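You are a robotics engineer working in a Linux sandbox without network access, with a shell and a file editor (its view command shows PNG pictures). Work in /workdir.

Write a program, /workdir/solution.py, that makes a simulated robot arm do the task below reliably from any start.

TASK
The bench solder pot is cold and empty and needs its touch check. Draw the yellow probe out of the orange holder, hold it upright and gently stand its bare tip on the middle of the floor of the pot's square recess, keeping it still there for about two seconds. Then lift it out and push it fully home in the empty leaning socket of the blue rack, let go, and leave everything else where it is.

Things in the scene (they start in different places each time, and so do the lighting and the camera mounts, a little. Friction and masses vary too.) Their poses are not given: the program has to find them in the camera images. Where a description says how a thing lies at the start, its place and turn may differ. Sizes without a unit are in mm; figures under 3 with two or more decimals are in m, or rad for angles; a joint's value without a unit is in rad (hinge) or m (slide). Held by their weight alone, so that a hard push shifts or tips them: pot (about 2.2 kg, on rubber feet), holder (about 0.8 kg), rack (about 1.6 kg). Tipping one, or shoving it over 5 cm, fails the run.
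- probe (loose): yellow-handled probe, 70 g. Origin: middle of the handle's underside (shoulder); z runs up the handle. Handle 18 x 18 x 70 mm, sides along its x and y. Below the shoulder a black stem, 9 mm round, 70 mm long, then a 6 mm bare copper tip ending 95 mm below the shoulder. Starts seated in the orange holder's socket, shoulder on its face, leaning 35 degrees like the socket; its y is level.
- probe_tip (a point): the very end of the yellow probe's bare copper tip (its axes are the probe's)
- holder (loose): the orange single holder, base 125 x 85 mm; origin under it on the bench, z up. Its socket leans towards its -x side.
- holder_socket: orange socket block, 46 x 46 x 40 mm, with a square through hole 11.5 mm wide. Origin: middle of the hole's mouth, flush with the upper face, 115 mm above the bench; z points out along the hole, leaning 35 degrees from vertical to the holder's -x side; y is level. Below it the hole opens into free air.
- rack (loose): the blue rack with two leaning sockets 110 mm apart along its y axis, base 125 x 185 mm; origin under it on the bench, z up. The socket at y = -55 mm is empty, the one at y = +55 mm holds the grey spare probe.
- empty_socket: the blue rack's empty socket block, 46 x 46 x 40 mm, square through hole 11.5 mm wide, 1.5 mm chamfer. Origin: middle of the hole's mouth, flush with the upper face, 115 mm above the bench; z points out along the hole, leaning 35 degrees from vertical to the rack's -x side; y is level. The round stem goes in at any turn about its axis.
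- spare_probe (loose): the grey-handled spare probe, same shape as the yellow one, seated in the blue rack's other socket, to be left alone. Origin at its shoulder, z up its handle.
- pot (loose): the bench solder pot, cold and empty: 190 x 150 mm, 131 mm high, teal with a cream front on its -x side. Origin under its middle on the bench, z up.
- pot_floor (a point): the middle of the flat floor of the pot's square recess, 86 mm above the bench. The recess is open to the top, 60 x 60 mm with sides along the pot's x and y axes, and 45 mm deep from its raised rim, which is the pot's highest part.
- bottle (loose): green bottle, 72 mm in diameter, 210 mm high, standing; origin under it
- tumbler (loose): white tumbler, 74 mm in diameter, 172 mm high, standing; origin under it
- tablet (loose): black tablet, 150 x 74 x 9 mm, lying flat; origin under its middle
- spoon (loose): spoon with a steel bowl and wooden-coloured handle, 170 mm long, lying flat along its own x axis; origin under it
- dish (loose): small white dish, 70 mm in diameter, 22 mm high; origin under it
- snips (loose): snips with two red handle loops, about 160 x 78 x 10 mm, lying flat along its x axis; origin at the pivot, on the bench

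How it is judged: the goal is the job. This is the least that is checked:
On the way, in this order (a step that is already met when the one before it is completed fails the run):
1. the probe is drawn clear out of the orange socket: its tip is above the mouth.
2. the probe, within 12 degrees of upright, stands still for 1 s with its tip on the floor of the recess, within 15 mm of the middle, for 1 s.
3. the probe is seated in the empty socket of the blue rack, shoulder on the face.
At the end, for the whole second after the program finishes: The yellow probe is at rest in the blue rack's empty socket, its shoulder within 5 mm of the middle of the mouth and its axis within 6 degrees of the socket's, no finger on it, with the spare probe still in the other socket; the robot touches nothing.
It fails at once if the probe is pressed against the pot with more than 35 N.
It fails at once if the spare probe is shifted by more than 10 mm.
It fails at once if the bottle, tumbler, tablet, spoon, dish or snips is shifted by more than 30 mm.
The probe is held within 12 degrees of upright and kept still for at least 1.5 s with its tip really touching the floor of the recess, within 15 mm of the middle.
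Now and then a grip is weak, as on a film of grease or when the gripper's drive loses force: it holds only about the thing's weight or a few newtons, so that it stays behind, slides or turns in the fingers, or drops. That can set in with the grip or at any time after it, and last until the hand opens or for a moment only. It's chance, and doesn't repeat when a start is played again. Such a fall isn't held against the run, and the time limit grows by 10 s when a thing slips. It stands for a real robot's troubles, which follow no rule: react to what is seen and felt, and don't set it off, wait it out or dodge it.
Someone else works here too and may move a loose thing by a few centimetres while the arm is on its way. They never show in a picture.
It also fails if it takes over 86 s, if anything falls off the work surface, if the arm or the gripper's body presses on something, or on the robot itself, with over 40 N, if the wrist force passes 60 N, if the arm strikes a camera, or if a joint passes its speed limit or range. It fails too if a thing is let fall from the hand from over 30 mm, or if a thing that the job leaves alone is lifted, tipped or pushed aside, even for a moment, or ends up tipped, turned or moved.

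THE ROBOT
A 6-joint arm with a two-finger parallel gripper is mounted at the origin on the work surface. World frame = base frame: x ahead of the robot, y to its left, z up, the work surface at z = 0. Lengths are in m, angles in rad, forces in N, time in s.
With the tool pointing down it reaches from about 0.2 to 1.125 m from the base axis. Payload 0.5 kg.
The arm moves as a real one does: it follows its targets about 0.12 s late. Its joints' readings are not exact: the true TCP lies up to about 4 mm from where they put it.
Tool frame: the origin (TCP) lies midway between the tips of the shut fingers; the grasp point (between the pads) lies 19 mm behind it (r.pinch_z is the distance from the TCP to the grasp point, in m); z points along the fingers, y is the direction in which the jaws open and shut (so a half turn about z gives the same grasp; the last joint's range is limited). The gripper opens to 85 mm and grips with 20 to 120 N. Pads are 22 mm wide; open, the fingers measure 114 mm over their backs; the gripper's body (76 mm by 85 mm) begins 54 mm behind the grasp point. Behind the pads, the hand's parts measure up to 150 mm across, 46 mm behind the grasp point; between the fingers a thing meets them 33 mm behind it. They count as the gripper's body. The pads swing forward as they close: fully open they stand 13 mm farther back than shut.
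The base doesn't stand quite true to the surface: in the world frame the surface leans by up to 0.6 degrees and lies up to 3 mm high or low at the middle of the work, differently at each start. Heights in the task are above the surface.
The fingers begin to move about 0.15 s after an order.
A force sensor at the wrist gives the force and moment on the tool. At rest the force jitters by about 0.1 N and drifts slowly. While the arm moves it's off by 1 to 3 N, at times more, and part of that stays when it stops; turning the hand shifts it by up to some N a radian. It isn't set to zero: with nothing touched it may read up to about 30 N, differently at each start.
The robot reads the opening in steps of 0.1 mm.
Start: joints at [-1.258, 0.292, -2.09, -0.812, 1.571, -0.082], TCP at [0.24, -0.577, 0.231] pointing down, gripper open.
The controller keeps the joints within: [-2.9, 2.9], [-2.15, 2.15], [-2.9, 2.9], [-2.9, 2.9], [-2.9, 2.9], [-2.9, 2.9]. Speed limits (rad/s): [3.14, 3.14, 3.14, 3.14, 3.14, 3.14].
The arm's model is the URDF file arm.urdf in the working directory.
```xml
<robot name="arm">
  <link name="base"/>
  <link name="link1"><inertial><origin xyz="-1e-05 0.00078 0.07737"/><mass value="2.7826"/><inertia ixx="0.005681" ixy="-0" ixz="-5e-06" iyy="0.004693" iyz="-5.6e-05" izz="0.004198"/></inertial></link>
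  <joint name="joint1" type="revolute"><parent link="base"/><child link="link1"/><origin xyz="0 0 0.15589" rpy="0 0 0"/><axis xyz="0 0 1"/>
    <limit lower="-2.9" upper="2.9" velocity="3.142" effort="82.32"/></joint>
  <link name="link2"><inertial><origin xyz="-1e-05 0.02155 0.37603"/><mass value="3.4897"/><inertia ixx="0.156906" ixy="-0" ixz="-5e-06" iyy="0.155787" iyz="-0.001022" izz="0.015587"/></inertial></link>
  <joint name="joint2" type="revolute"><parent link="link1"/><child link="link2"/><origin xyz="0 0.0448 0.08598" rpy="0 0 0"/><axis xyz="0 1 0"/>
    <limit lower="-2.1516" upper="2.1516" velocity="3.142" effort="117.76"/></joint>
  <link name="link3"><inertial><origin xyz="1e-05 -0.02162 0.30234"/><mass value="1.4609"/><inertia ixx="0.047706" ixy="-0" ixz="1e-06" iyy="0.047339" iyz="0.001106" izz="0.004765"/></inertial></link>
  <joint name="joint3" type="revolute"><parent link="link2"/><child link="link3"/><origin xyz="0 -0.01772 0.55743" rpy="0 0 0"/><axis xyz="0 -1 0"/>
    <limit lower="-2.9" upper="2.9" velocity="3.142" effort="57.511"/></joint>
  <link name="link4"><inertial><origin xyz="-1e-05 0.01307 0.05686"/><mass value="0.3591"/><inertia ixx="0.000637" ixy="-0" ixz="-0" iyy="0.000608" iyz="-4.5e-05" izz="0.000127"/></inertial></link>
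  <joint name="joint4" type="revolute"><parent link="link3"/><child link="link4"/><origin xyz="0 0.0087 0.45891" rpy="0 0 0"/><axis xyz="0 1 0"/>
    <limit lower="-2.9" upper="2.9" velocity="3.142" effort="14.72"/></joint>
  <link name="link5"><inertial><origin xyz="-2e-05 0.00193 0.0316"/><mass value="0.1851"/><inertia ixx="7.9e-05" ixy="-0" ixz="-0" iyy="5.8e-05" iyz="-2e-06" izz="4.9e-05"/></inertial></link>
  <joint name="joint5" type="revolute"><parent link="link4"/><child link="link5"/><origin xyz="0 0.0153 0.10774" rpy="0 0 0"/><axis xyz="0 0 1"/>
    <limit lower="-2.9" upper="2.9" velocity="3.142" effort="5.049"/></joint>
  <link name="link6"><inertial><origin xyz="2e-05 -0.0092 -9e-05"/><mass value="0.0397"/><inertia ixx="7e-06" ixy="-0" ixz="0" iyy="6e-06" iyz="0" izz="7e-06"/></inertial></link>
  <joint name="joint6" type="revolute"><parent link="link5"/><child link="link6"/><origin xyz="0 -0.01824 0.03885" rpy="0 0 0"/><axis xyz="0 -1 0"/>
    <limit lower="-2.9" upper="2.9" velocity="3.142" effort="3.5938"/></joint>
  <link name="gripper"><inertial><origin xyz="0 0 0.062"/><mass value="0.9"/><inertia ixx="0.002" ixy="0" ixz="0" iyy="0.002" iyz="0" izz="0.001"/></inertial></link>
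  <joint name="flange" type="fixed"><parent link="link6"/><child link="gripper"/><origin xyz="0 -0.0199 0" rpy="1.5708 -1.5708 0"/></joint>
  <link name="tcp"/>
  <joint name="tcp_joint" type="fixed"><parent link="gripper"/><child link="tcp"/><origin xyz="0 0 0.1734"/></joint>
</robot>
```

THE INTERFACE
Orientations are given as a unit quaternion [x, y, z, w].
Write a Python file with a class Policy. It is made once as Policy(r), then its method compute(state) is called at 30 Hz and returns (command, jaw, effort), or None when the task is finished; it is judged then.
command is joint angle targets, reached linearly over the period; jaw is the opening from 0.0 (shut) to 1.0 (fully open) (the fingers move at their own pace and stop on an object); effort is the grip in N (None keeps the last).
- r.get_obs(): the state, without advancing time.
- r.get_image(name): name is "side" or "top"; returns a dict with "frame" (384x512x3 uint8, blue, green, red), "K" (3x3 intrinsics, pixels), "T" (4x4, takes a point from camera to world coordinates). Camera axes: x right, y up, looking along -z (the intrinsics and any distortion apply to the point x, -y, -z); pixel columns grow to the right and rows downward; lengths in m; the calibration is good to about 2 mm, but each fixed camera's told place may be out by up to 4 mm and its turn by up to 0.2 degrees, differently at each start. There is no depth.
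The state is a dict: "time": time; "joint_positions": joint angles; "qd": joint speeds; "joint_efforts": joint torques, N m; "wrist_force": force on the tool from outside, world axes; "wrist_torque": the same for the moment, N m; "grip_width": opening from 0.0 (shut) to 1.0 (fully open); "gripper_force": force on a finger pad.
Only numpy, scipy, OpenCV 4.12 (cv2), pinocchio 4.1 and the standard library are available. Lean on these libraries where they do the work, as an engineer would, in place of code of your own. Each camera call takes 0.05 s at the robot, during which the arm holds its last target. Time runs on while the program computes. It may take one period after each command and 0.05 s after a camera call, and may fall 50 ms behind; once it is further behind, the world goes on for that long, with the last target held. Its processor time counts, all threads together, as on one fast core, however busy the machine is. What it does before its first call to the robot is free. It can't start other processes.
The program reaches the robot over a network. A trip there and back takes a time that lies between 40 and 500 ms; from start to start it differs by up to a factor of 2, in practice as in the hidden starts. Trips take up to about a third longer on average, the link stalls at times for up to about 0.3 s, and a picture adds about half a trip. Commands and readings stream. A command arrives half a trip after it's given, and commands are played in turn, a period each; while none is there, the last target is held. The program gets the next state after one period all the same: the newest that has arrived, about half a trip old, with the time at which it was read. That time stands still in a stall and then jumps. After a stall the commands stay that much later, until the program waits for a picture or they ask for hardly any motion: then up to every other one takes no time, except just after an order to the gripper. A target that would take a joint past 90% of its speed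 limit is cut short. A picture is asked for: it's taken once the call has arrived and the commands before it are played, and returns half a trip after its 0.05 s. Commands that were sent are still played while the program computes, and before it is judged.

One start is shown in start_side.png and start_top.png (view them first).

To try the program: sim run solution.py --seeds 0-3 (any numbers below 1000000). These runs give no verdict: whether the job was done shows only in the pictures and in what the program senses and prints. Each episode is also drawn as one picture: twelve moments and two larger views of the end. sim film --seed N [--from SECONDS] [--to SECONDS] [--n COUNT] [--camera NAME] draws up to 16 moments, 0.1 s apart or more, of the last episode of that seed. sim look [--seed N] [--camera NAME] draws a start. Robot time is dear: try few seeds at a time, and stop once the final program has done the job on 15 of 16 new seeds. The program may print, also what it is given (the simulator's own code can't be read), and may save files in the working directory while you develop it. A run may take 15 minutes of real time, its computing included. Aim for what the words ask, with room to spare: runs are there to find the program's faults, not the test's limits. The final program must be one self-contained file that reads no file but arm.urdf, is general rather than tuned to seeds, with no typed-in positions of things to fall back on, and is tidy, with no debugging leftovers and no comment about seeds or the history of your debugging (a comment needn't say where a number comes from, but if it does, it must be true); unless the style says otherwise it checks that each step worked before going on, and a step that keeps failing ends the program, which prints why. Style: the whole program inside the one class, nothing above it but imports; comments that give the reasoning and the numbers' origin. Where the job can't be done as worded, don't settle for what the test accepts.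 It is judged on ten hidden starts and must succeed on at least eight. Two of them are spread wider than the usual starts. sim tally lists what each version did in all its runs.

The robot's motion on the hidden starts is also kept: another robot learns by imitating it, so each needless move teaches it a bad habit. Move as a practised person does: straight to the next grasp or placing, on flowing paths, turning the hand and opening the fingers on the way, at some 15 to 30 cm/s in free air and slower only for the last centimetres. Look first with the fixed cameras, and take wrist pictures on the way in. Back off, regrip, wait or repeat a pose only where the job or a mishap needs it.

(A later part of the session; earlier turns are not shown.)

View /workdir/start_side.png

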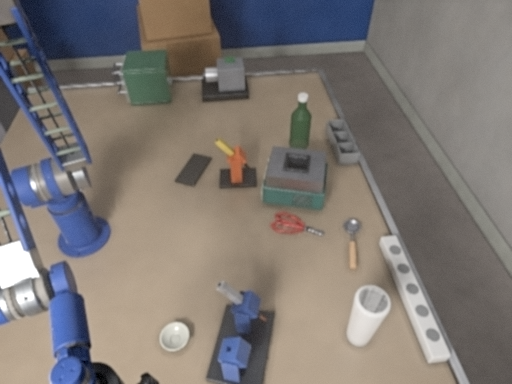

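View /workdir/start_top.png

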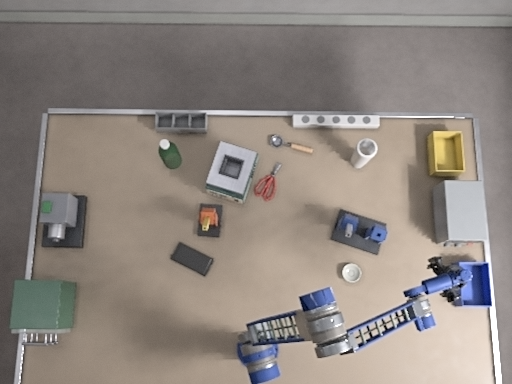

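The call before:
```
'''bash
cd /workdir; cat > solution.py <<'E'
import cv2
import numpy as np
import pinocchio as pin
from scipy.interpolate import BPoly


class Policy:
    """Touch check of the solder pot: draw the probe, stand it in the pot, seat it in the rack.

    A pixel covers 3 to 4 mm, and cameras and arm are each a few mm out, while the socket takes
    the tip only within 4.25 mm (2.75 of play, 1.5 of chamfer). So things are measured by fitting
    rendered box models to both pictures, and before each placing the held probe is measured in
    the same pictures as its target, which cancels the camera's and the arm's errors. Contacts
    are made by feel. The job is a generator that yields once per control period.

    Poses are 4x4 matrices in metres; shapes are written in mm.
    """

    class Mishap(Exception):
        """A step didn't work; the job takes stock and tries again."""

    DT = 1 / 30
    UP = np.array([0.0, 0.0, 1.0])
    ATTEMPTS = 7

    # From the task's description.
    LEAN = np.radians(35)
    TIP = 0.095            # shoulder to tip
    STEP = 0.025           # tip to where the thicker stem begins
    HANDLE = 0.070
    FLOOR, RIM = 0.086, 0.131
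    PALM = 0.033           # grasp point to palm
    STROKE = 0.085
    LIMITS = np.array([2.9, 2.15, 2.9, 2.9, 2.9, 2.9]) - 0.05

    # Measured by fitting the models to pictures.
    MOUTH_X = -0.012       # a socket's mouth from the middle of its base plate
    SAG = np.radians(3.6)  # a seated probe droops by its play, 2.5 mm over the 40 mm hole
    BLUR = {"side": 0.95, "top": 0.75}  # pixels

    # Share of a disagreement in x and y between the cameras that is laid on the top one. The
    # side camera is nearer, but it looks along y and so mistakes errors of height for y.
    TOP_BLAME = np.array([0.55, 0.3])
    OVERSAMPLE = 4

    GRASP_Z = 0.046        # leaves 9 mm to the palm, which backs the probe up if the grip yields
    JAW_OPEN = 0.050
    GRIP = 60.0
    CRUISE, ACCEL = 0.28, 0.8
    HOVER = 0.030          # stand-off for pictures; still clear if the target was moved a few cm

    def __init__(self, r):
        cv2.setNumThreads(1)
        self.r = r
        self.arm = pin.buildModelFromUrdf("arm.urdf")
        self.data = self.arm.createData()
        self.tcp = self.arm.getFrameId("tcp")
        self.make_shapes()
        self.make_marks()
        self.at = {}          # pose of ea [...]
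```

```text
0 0.25 [ 432.   328.8   -2.9    3.3  -15.   576.9 -284.4    1.6    4.3  -12.9  456.1  116.6   15.1    4.6  -17. ] 0.2 [('bottle', array([650., 365.])), ('tumbler', array([ 712., -299.]))]
1 0.20 [ 401.1  272.1    9.6   -6.9    2.4  515.  -186.3  -19.7   -4.5    0.2  668.6  -26.8  -16.3   -4.    -1.1] 0.1 [('bottle', array([687., 355.])), ('tumbler', array([ 720., -308.]))]
2 0.18 [ 550.7  405.4  -17.4   -0.2    4.4  599.8 -273.    10.1    2.9    3.4  606.4  -16.4   -0.4    3.4    3.1] 0.1 [('bottle', array([737., 385.])), ('tumbler', array([ 740., -324.]))]
3 0.19 [ 513.5  180.6   -3.9   -0.1    3.3  515.3 -392.1    9.6    2.4   -3.1  614.3 -116.5  -14.4    2.7   -1. ] 0.1 [('bottle', array([670., 349.])), ('tumbler', array([ 713., -321.]))]
4 0.20 [ 436.9  296.6  -14.3    1.1   -4.6  558.4 -340.8    0.9   -0.5    0.5  501.2    7.6    2.8    1.6   -3.1] 0.2 [('bottle', array([724., 368.])), ('tumbler', array([ 680., -350.]))]
5 0.18 [ 585.1  369.1  -18.6   -5.1    3.1  628.3 -246.8  -13.7   -3.6    1.6  468.8   12.7  -13.6   -7.     0.5] 0.2 [('bottle', array([734., 325.])), ('tumbler', array([ 722., -396.]))]
6 0.19 [ 547.3  175.3   13.5   -2.8    4.3  400.5 -275.1   -8.3   -1.7    1.7  519.8  -60.3   -9.    -1.3    3.3] 1.1 [('bottle', array([679., 317.])), ('tumbler', array([ 729., -336.]))]
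7 0.18 [ 547.  -240.4   -5.1   -1.6   -3.2  502.1  175.2   -9.4   -1.6   -5.2  532.   -60.4    9.2   -0.5   -5.2] 0.2 [('bottle', array([664., 305.])), ('tumbler', array([ 841., -400.]))]
8 0.21 [ 613.6 -161.    -7.8    1.4    8.   527.5  347.5   13.8    3.7    6.6  499.    72.1   -4.1    3.2    8.6] 0.2 [('bottle', array([708., 332.])), ('tumbler', array([ 849., -423.]))]
9 0.20 [ 441.1 -185.6   17.    -8.4    2.1  536.5  206.1  -17.1  -10.3   -2.   618.6  -14.9    9.3   -7.7   -0.6] 0.2 [('bottle', array([682., 401.])), ('tumbler', array([ 739., -336.]))]
10 0.21 [ 405.3 -361.1   13.3   -1.6    5.9  620.6  215.7    2.6   -1.5    8.2  512.2  -47.8   -9.1    0.2    6.8] 0.1 [('tumbler', array([ 681., -393.]))]
11 0.19 [ 517.4 -364.1  -14.9    6.6    0.7  420.3  367.9    0.4    6.9   -1.4  608.8   21.3  -16.1    8.8   -1.7] 0.1 [('bottle', array([711., 365.])), ('tumbler', array([ 729., -345.]))]
12 0.22 [ 464.1  408.2  -15.2   -9.4   -2.2  483.2 -219.4    1.6   -3.8    1.   535.5   18.3  -11.2   -4.6    0.5] 0.1 [('bottle', array([727., 341.])), ('tumbler', array([ 746., -346.]))]
13 0.22 [ 541.4 -295.7    1.    -7.     1.7  575.8  235.    -2.8   -7.6   -0.   641.4  -20.7   14.9   -6.7   -0.6] 0.2 [('bottle', array([672., 408.])), ('tumbler', array([ 685., -328.]))]
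```

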